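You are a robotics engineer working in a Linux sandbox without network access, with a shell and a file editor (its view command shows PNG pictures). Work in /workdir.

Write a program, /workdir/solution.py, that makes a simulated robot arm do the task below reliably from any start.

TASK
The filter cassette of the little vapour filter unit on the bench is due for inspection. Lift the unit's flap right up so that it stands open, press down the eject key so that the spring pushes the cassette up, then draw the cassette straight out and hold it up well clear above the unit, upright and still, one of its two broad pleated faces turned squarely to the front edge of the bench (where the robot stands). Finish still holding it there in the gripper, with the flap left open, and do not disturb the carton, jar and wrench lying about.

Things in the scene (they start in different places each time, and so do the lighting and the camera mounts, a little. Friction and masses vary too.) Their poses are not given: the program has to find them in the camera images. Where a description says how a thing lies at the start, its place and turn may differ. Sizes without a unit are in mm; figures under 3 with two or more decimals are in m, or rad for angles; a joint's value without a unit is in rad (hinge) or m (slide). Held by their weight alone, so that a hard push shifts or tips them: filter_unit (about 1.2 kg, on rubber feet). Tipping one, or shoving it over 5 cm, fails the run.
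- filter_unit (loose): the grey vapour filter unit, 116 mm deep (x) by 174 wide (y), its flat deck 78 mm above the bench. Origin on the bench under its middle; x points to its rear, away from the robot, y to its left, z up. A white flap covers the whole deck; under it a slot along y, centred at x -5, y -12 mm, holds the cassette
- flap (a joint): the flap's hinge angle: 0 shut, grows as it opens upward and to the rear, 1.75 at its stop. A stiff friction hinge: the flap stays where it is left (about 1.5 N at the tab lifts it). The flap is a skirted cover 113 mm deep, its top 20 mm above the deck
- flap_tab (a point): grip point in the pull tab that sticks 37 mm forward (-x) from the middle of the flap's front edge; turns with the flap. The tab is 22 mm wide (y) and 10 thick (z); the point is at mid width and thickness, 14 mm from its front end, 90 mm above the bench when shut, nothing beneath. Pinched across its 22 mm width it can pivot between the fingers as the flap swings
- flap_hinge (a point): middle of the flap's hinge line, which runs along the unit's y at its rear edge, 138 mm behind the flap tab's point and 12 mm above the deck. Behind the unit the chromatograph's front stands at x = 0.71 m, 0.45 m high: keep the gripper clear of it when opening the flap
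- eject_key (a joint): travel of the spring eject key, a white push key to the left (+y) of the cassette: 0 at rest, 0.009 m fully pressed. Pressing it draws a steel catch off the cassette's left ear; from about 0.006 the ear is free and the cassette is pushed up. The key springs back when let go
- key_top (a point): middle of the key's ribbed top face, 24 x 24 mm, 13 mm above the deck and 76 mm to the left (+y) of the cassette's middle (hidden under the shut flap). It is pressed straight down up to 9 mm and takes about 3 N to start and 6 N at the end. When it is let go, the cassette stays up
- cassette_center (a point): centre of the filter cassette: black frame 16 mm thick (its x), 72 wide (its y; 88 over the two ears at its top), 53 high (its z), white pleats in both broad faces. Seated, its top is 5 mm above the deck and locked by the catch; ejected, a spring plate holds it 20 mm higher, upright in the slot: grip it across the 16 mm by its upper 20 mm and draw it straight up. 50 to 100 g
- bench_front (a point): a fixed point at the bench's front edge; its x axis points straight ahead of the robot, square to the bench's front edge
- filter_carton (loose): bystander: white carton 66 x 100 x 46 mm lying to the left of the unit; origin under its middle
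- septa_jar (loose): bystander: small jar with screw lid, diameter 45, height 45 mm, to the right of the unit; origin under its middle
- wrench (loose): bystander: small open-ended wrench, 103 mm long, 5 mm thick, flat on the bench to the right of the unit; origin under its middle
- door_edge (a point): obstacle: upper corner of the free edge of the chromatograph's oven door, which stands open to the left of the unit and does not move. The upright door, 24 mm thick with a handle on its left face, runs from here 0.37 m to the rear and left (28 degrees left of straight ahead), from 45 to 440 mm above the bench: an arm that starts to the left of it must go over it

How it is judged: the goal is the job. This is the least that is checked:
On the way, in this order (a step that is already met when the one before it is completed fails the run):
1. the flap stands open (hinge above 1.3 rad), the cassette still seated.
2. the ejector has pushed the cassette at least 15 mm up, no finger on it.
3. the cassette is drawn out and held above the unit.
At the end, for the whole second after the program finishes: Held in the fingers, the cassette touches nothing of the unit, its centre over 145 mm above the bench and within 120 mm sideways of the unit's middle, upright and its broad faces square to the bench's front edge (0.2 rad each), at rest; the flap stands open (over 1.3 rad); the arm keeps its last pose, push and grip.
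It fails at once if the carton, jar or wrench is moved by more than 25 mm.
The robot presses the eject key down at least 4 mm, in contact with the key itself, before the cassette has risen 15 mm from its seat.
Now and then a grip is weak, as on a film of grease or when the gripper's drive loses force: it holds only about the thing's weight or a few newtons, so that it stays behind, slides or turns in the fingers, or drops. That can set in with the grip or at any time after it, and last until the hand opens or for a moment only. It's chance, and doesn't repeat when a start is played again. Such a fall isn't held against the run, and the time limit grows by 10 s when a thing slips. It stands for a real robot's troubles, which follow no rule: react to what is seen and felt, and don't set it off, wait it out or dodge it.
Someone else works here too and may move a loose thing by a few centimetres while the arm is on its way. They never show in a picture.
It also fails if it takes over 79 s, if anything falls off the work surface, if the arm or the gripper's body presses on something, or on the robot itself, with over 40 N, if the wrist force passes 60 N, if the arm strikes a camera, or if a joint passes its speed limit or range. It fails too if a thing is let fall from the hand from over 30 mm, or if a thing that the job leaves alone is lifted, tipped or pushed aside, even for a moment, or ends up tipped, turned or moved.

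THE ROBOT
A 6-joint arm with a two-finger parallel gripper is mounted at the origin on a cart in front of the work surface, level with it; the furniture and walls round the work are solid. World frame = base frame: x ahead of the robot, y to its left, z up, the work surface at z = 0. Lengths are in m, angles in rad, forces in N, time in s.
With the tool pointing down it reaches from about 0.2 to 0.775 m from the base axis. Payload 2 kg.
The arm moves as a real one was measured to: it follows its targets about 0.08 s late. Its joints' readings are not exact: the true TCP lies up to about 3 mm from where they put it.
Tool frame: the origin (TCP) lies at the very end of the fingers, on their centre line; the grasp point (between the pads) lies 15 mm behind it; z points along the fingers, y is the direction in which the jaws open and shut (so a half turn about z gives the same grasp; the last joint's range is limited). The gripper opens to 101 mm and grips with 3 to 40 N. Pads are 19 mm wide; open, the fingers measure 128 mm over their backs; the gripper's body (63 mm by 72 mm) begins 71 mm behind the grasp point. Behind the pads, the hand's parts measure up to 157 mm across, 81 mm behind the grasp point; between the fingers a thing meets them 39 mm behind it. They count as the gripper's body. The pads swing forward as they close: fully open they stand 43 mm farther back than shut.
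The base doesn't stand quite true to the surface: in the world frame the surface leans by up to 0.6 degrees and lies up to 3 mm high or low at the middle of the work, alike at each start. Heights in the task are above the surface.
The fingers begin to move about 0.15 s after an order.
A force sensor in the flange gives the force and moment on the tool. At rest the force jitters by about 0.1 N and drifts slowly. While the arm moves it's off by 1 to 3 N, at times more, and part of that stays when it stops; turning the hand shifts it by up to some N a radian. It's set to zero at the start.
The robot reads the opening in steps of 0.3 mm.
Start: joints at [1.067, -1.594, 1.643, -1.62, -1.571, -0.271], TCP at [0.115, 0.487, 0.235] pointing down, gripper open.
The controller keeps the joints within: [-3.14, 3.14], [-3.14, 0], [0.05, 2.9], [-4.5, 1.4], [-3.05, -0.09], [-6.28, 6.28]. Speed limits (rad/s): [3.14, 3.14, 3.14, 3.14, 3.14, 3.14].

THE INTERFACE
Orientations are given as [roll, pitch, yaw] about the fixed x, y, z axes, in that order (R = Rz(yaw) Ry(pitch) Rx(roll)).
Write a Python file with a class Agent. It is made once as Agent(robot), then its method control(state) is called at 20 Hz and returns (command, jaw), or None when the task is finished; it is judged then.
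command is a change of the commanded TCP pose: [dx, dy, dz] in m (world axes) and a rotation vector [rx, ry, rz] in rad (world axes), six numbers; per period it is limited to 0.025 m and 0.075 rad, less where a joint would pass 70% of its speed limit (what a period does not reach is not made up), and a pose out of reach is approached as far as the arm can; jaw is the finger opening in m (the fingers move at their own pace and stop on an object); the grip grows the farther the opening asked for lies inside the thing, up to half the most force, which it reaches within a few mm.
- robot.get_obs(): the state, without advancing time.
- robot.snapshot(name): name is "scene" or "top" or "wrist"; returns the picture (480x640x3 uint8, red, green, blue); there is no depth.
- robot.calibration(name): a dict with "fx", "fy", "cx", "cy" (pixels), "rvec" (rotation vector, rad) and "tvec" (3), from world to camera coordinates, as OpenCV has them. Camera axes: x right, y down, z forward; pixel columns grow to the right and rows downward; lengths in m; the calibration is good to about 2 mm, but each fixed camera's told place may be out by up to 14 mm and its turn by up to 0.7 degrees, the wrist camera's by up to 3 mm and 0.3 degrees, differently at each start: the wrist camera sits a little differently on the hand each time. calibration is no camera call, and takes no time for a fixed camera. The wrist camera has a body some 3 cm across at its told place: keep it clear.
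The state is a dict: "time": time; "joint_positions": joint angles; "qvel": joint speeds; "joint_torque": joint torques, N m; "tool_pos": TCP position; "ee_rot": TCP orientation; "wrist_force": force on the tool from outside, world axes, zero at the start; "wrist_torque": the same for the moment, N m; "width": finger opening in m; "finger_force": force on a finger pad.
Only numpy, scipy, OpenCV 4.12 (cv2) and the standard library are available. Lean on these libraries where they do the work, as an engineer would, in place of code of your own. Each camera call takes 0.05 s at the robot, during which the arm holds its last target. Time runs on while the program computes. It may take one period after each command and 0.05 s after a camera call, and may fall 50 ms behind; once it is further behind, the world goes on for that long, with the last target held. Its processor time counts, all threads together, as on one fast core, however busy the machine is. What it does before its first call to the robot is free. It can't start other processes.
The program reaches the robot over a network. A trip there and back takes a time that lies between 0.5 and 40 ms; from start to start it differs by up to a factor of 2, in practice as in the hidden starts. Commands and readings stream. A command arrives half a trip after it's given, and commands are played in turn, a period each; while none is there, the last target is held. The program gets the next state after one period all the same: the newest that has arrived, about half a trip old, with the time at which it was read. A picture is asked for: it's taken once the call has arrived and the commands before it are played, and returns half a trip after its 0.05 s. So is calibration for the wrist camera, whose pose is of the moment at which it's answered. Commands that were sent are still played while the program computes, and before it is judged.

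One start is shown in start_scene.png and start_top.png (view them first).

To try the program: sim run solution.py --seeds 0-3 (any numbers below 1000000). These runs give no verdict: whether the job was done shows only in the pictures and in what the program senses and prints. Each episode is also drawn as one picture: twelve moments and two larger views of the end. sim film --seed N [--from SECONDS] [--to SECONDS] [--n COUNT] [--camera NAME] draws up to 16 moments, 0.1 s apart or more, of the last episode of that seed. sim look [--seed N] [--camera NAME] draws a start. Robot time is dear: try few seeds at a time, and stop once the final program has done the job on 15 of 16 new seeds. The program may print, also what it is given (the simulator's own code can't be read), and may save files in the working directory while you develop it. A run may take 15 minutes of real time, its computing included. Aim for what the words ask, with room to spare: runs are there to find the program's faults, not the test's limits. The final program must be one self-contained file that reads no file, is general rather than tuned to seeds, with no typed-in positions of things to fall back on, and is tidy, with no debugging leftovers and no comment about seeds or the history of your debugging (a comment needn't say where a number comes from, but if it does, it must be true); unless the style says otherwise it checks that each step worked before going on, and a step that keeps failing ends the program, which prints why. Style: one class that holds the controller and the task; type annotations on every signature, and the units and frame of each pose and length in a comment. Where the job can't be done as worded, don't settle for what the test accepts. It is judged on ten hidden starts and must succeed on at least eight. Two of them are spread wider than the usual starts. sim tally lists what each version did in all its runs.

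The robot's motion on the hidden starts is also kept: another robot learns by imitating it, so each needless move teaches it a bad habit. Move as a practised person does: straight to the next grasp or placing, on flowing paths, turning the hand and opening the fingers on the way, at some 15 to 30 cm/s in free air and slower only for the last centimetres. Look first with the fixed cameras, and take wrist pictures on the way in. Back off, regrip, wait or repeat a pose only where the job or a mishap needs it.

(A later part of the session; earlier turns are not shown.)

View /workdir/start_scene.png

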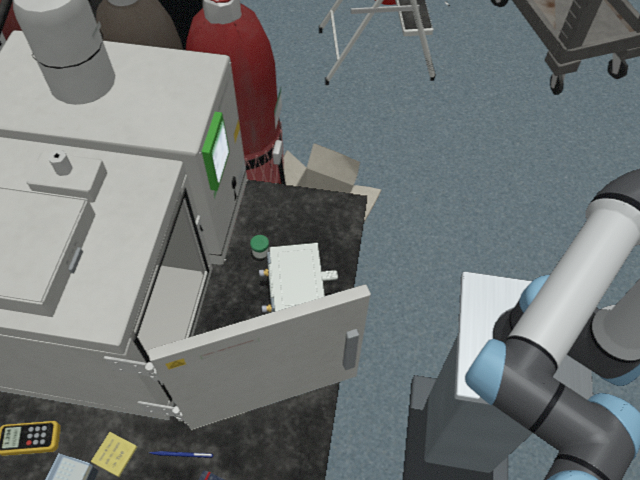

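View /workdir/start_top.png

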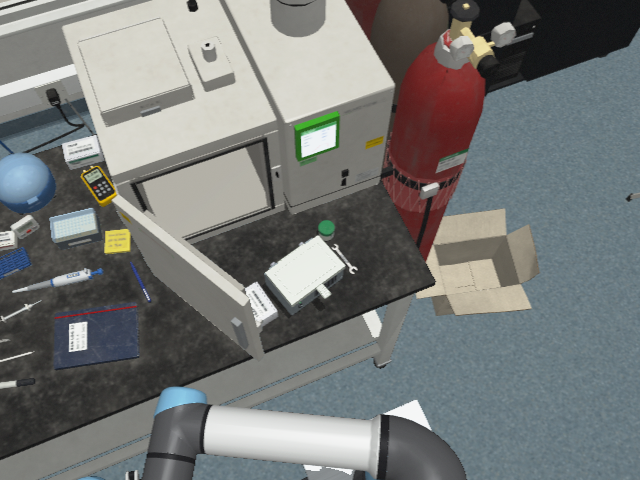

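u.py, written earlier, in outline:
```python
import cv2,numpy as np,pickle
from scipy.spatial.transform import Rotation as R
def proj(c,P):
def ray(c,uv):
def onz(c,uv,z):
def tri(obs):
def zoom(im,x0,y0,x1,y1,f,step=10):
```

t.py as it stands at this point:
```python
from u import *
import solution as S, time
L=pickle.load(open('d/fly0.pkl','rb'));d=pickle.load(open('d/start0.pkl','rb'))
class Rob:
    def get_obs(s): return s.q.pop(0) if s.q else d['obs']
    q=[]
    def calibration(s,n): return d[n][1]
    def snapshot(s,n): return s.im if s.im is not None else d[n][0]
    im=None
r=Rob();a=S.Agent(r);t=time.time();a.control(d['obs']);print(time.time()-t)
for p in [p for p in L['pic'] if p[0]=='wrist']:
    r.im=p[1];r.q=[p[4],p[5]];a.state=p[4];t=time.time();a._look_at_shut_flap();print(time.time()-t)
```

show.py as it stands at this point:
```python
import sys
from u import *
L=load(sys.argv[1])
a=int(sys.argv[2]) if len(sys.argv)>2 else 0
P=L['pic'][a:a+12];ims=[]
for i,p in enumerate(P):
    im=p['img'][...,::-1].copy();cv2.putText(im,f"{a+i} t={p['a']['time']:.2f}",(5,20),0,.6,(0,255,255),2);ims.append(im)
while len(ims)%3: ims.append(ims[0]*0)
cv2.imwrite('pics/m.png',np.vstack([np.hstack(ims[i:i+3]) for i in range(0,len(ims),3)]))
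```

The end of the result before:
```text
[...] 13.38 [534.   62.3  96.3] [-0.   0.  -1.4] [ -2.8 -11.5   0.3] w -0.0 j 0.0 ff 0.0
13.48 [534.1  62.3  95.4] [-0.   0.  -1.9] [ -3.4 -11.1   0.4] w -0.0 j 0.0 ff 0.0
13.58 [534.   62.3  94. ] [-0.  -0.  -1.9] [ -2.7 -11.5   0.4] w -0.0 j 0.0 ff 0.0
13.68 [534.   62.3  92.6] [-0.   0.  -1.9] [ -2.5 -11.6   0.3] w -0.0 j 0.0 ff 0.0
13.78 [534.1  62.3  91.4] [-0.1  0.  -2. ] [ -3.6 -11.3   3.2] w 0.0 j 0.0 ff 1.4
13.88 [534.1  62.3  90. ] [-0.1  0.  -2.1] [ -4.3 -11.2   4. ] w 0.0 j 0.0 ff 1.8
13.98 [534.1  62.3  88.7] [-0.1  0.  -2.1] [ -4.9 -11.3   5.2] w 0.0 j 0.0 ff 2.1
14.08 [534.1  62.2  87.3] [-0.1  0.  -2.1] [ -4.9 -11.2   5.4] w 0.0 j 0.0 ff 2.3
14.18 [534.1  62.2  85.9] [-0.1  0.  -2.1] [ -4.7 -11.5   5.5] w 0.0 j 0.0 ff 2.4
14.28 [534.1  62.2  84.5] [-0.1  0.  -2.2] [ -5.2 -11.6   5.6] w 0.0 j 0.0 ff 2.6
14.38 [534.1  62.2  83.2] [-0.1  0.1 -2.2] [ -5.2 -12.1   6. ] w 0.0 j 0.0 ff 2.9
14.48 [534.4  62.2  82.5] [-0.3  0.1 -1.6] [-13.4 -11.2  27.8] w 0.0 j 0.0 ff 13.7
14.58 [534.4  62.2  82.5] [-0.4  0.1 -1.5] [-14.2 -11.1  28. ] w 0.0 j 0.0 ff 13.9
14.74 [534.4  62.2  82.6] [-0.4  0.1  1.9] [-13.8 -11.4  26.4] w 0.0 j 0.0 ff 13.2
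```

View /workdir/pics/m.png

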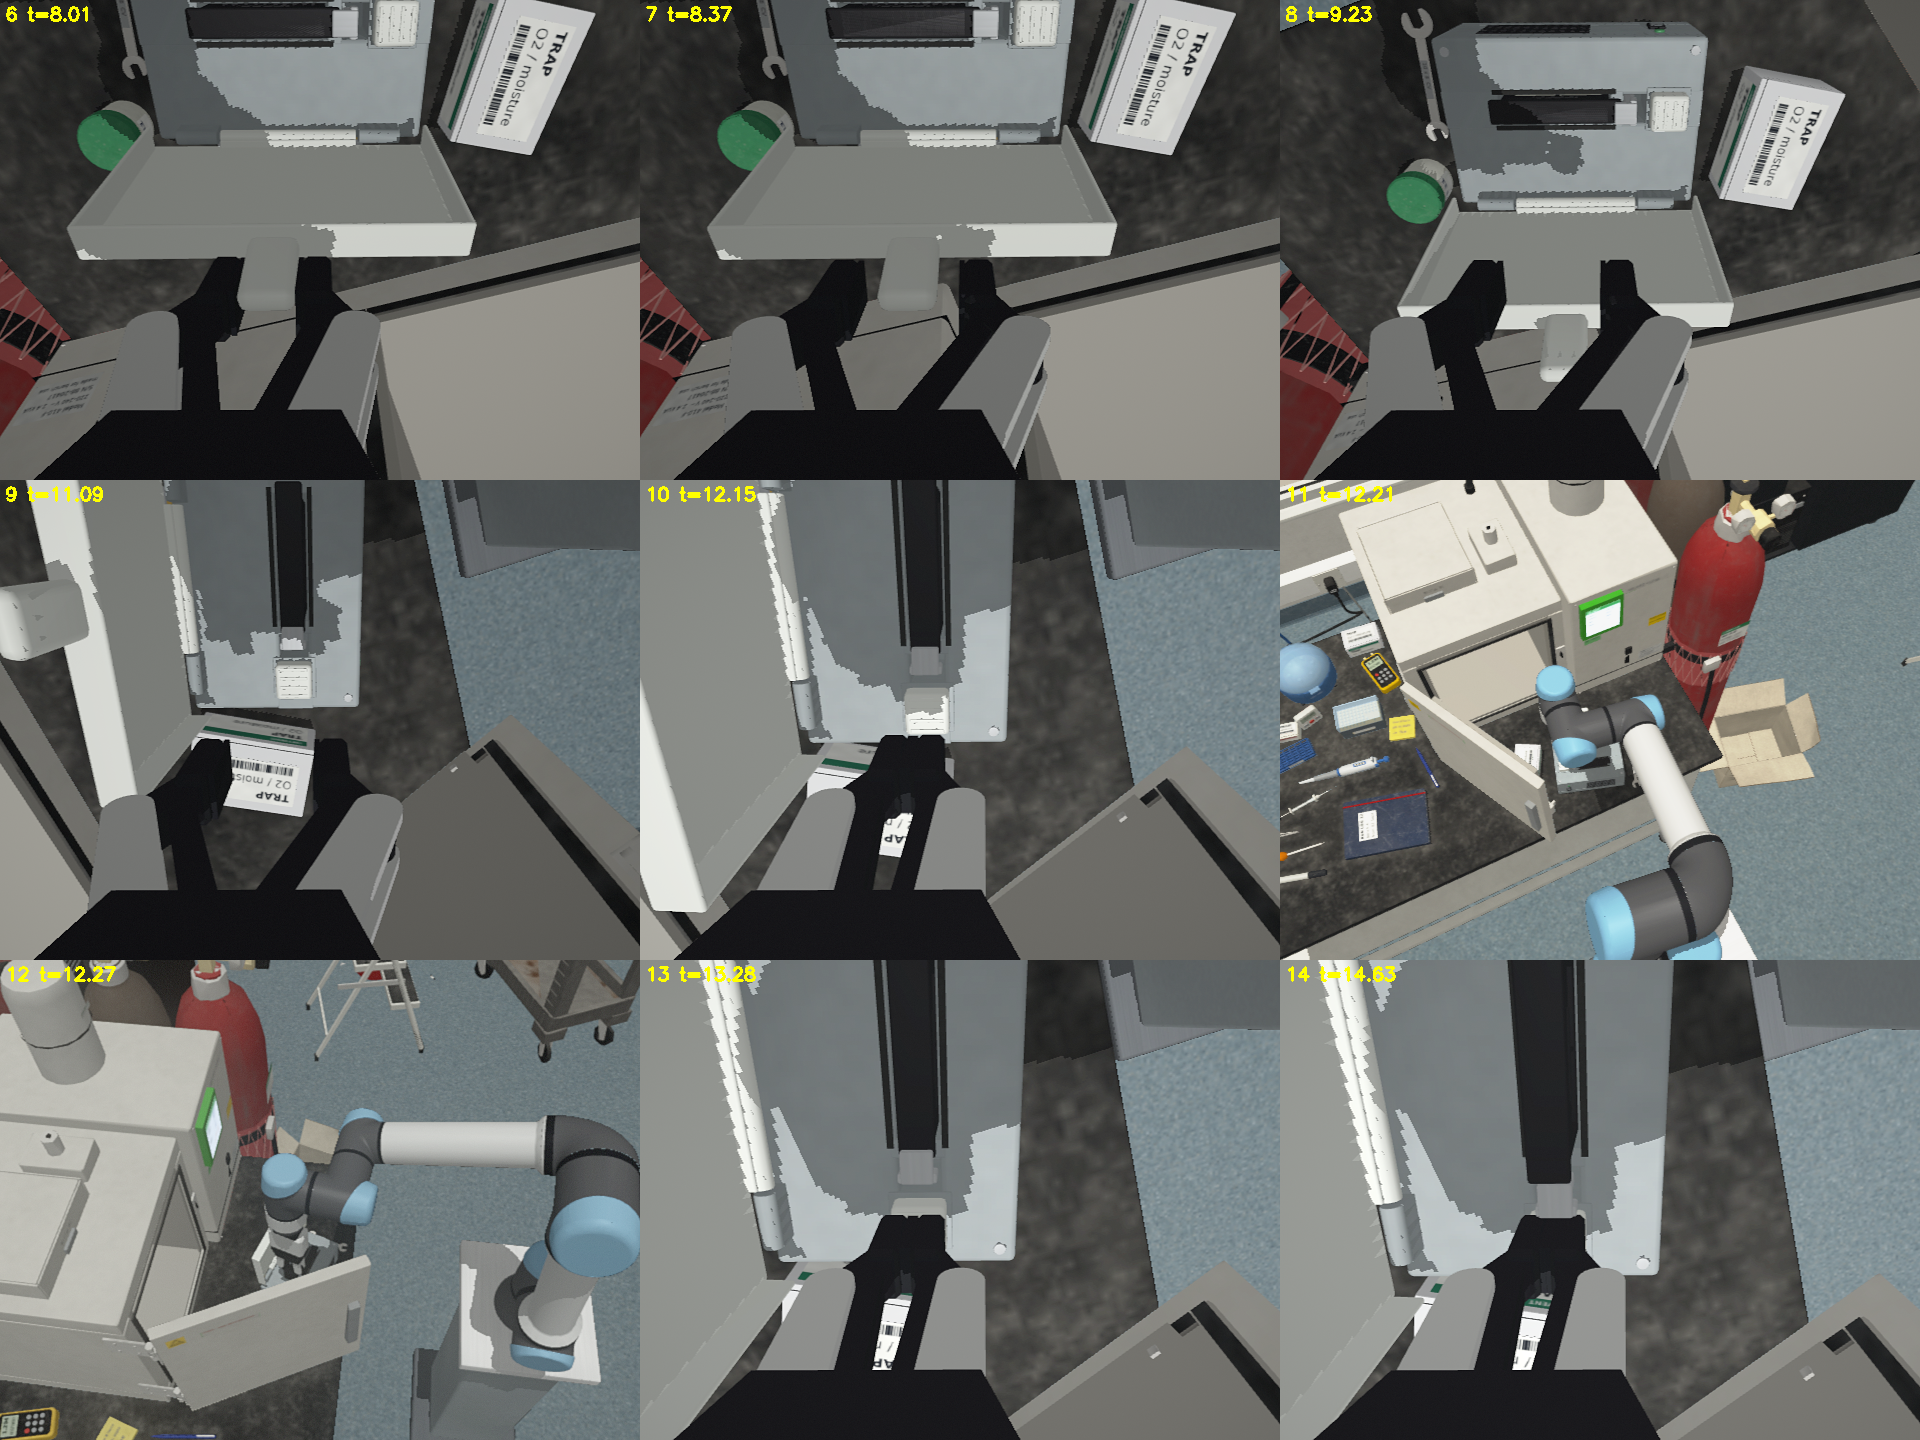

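```bash
cd /workdir; cat > t.py <<'E'
from u import *
L=load(1);P=L['pic'];U=P[8]['unit'];print(U)
def rectu(p,z,res=.00025):
    K,Rc,C=p['cam'];c,s=np.cos(U[3]),np.sin(U[3]);Ru=np.array([[c,-s,0],[s,c,0],[0,0,1]])
    H=K@Rc@np.c_[Ru@[0,-res,0],Ru@[-res,0,0],Ru@[.07,.1,z]+U[:3]-C]
    o=cv2.warpPerspective(p['img'][...,::-1],H,(800,560),flags=cv2.INTER_CUBIC|cv2.WARP_INVERSE_MAP)
    for x in range(-60,70,10):
        r=int((70-x)*4);cv2.line(o,(0,r),(800,r),(0,255,255) if x else (0,0,255),1);cv2.putText(o,str(x),(0,r),0,.4,(0,0,255))
    for y in range(-90,100,10):
        r=int((100-y)*4);cv2.line(o,(r,0),(r,560),(0,255,255) if y else (0,0,255),1);cv2.putText(o,str(y),(r,10),0,.4,(0,0,255))
    return o
cv2.imwrite('pics/m.png',np.vstack([np.hstack([rectu(P[i],z) for i,z in r]) for r in (((8,.078),(9,.078)),((8,.091),(9,.091)),((13,.083),(14,.103)))]))
E
python3 t.py; python3 -c "
from u import *
P=load(1)['pic']
cv2.imwrite('pics/m2.png',np.vstack([zoom(P[8]['img'],110,10,470,230,4),np.hstack([zoom(P[13]['img'],200,100,380,280,4),zoom(P[14]['img'],200,100,380,280,4)])]))"
```

View /workdir/pics/m.png

View /workdir/pics/m2.png

```text
[ 0.5195 -0.0003  0.0014 -0.3059]
```

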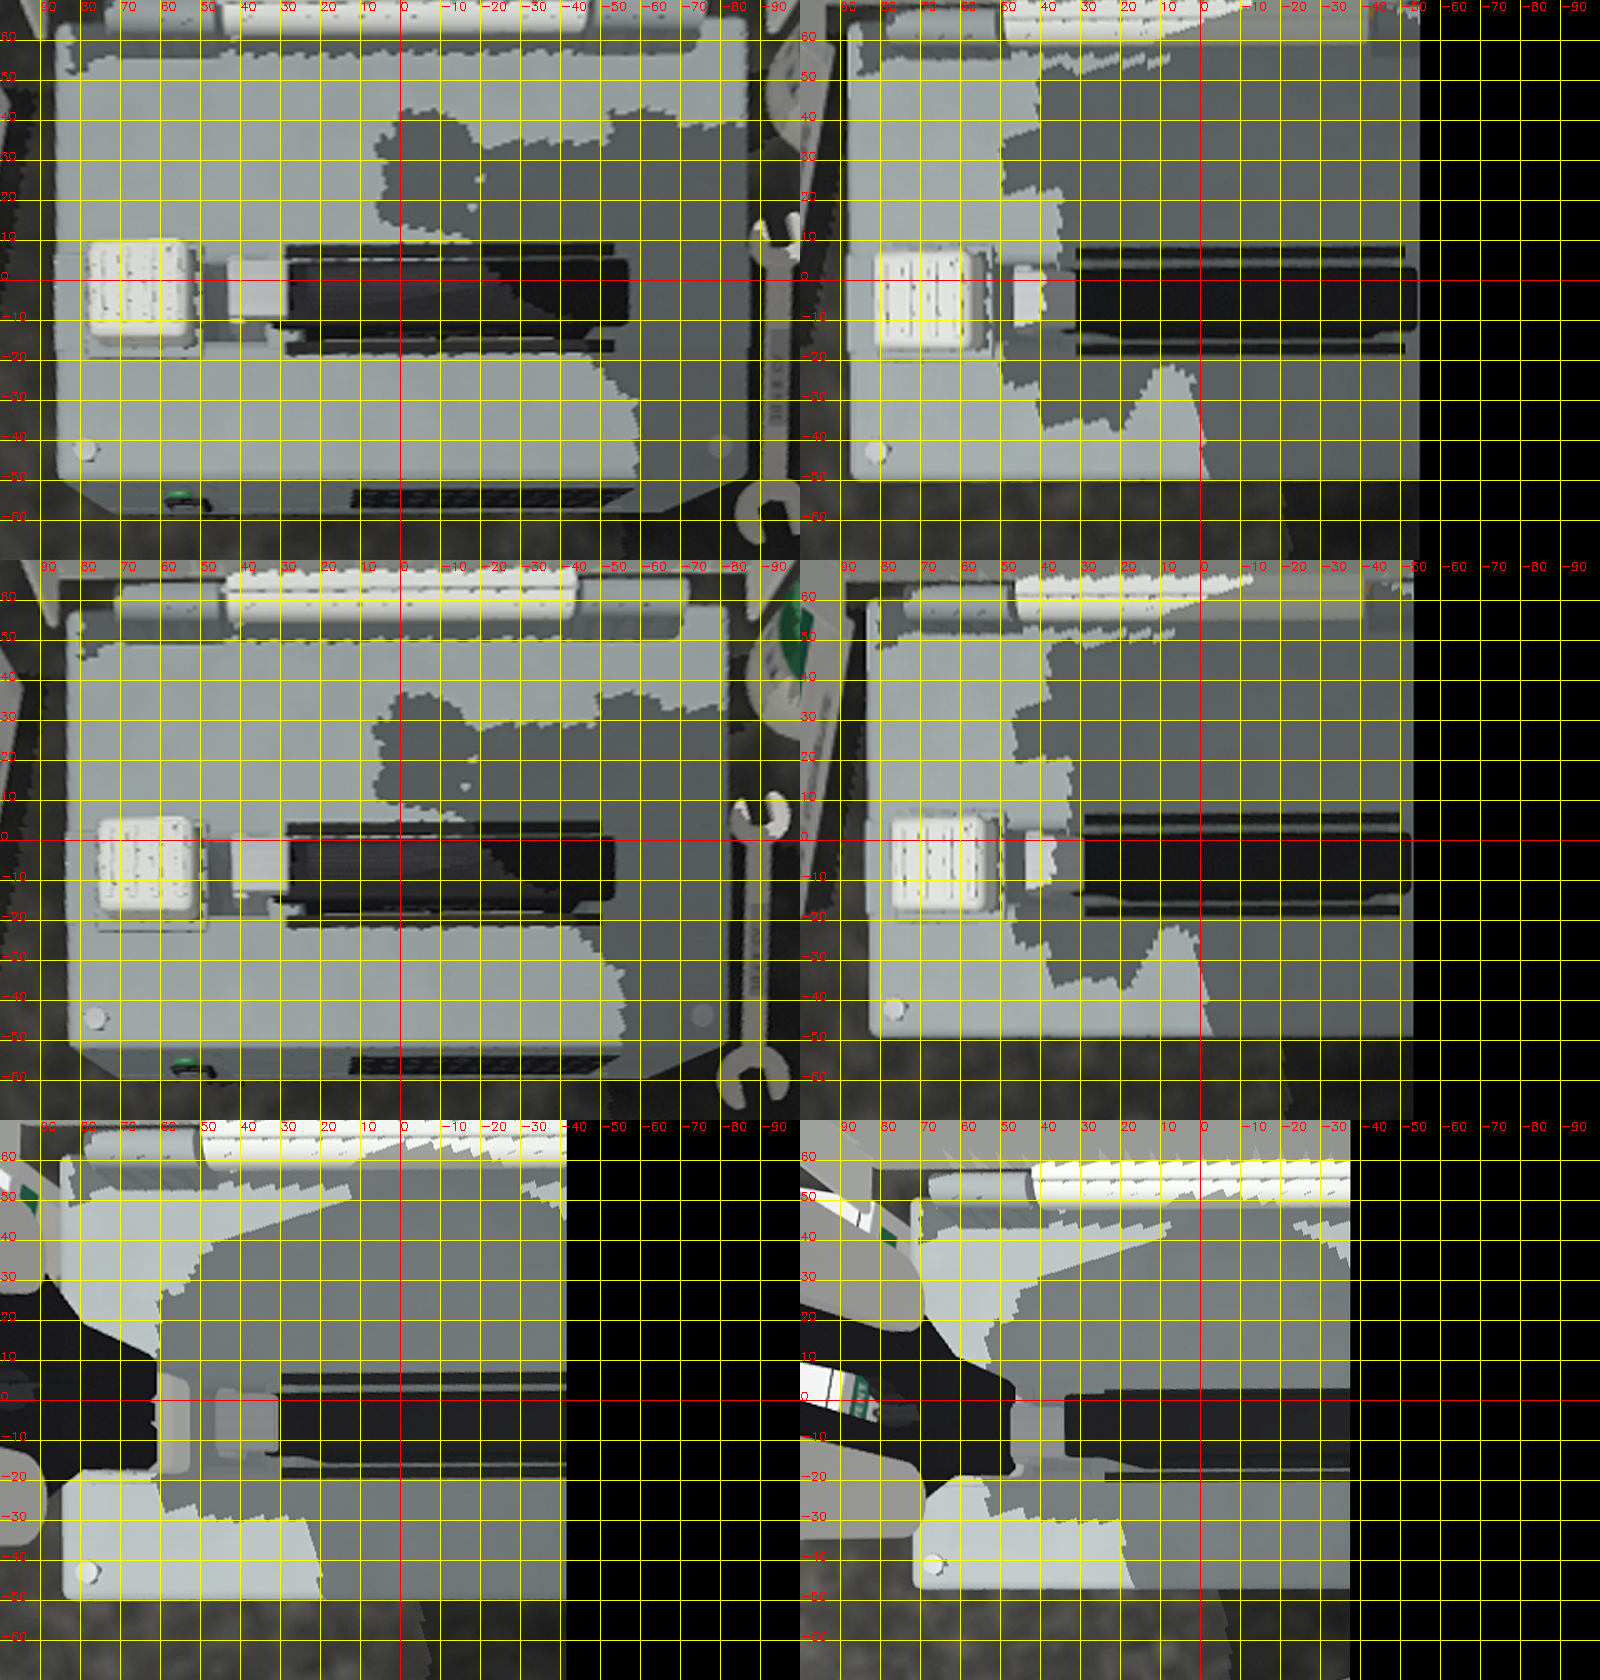

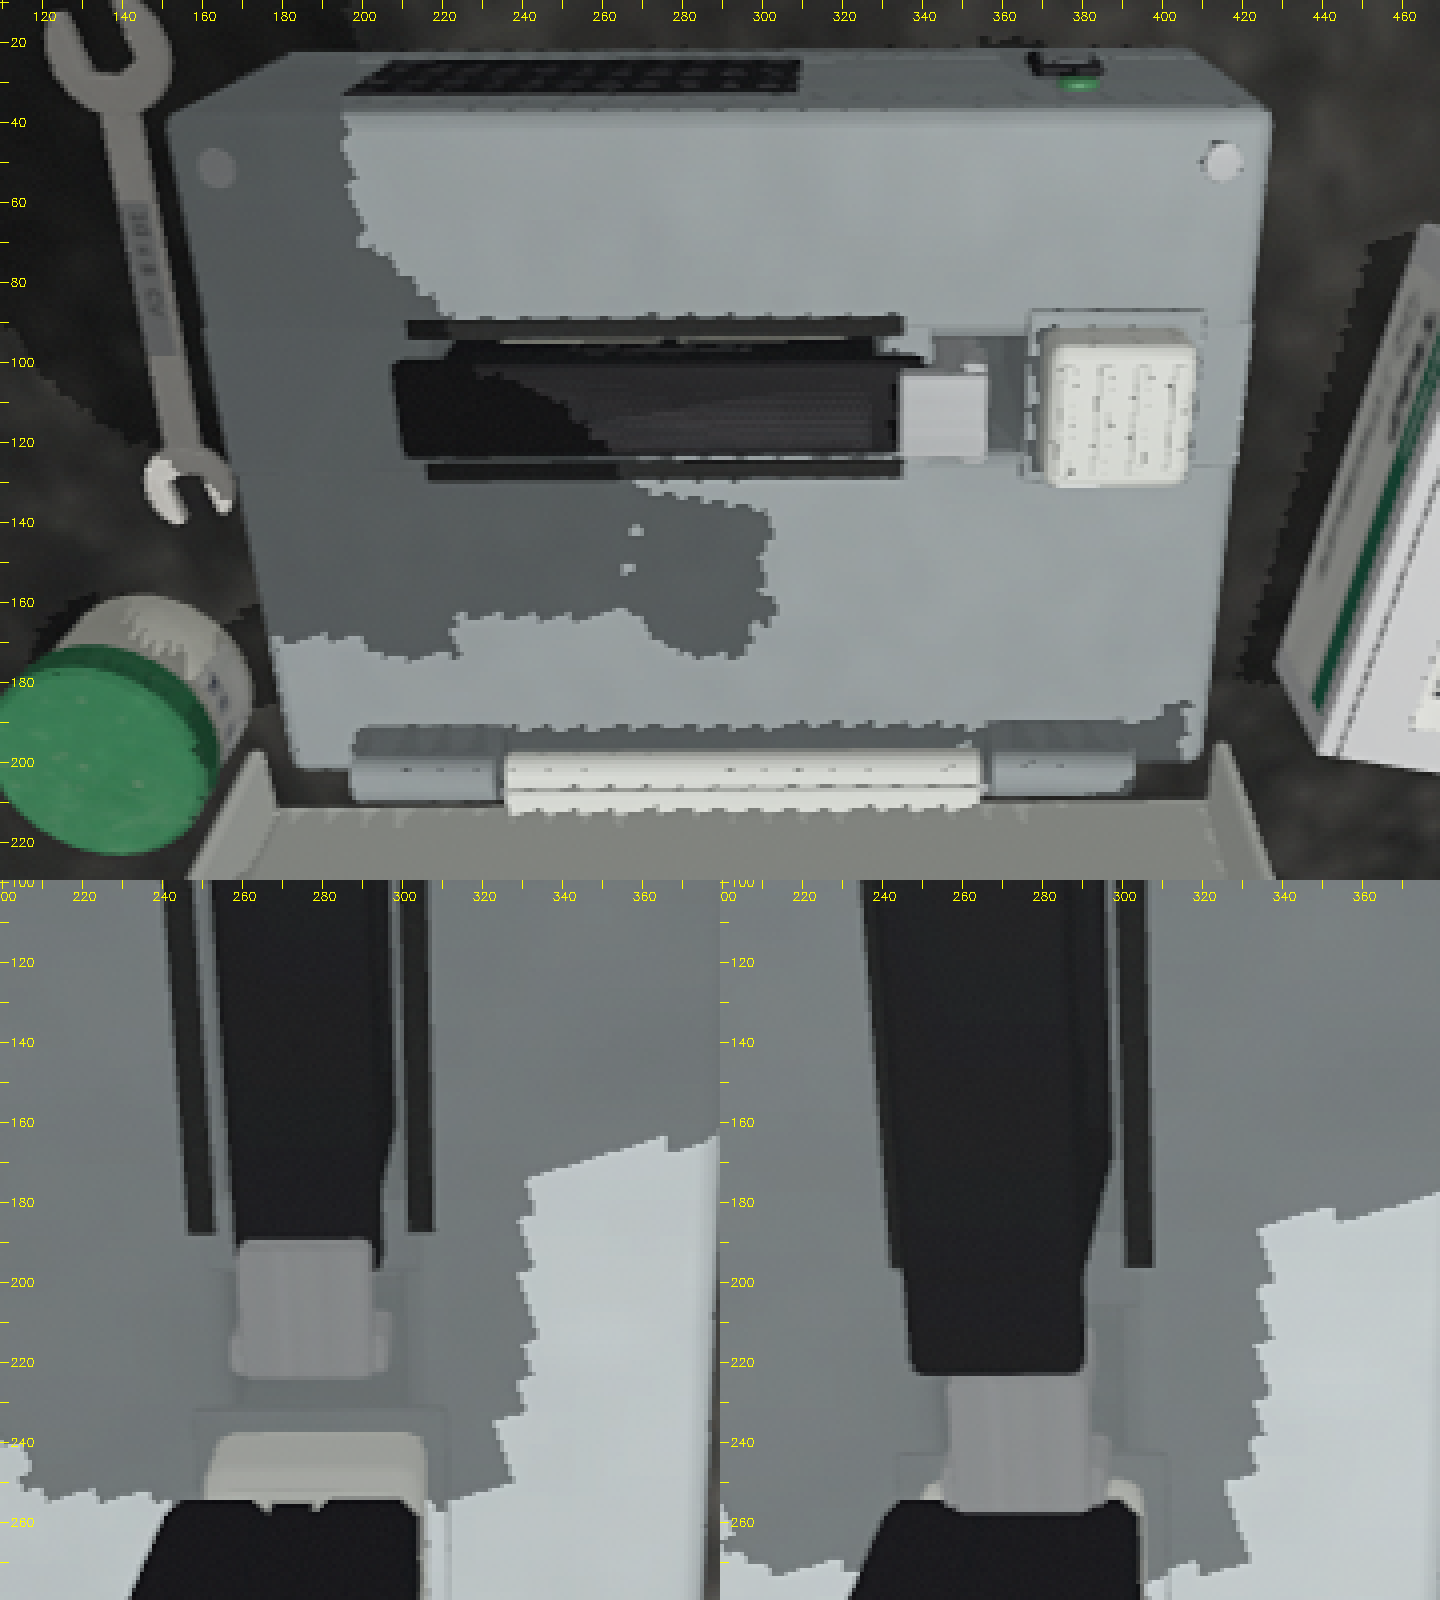

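```bash
cd /workdir; cat >> u.py <<'E'
def wld(U,p):
    c,s=np.cos(U[3]),np.sin(U[3]);return np.asarray(p)@np.array([[c,s,0],[-s,c,0],[0,0,1]])+U[:3]
def prj(cam,p):
    q=(p-cam[2])@(cam[0]@cam[1]).T;return q[...,:2]/q[...,2:]
def box(lo,hi):
    import itertools
    V=np.array(list(itertools.product(*zip(lo,hi))));return [(V[i],V[j]) for i in range(8) for j in range(i) if bin(i^j).count('1')==1]
def swing(p,a,H=np.array([.0595,0,.09])):
    return (np.array(p)-H)@R.from_euler('y',a).as_matrix().T+H
def over(p,U,edges,win,f):
    o=cv2.resize(p['img'][win[1]:win[3],win[0]:win[2],::-1],None,fx=f,fy=f,interpolation=cv2.INTER_CUBIC)
    for e in edges:
        q=(prj(p['cam'],wld(U,np.array(e)))-win[:2]+.5)*f-.5;cv2.line(o,*[tuple((x*16).astype(int)) for x in q],(0,0,255),1,cv2.LINE_AA,4)
    return o
E
cat > t.py <<'E'
from u import *
L=load(1);P=L['pic'];U=P[8]['unit']
E=box((-.057,-.087,.082),(.056,.087,.098))+box((-.0925,-.011,.085),(-.057,.011,.095))
sw=lambda a:[swing(e,a) for e in E]
w=np.array([40,100,520,400])
cv2.imwrite('pics/m.png',np.vstack([np.hstack([over(P[4],U,E,w,2),over(P[5],U,E,w,2)]),np.hstack([over(P[7],U,sw(1.68),w,2),over(P[8],U,sw(1.68),w,2)]),np.hstack([over(P[3],U,E,w-[0,100,0,100],2),over(P[9],U,sw(1.68),np.array([0,50,480,350]),2)])]))
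E
python3 t.py
```

View /workdir/pics/m.png

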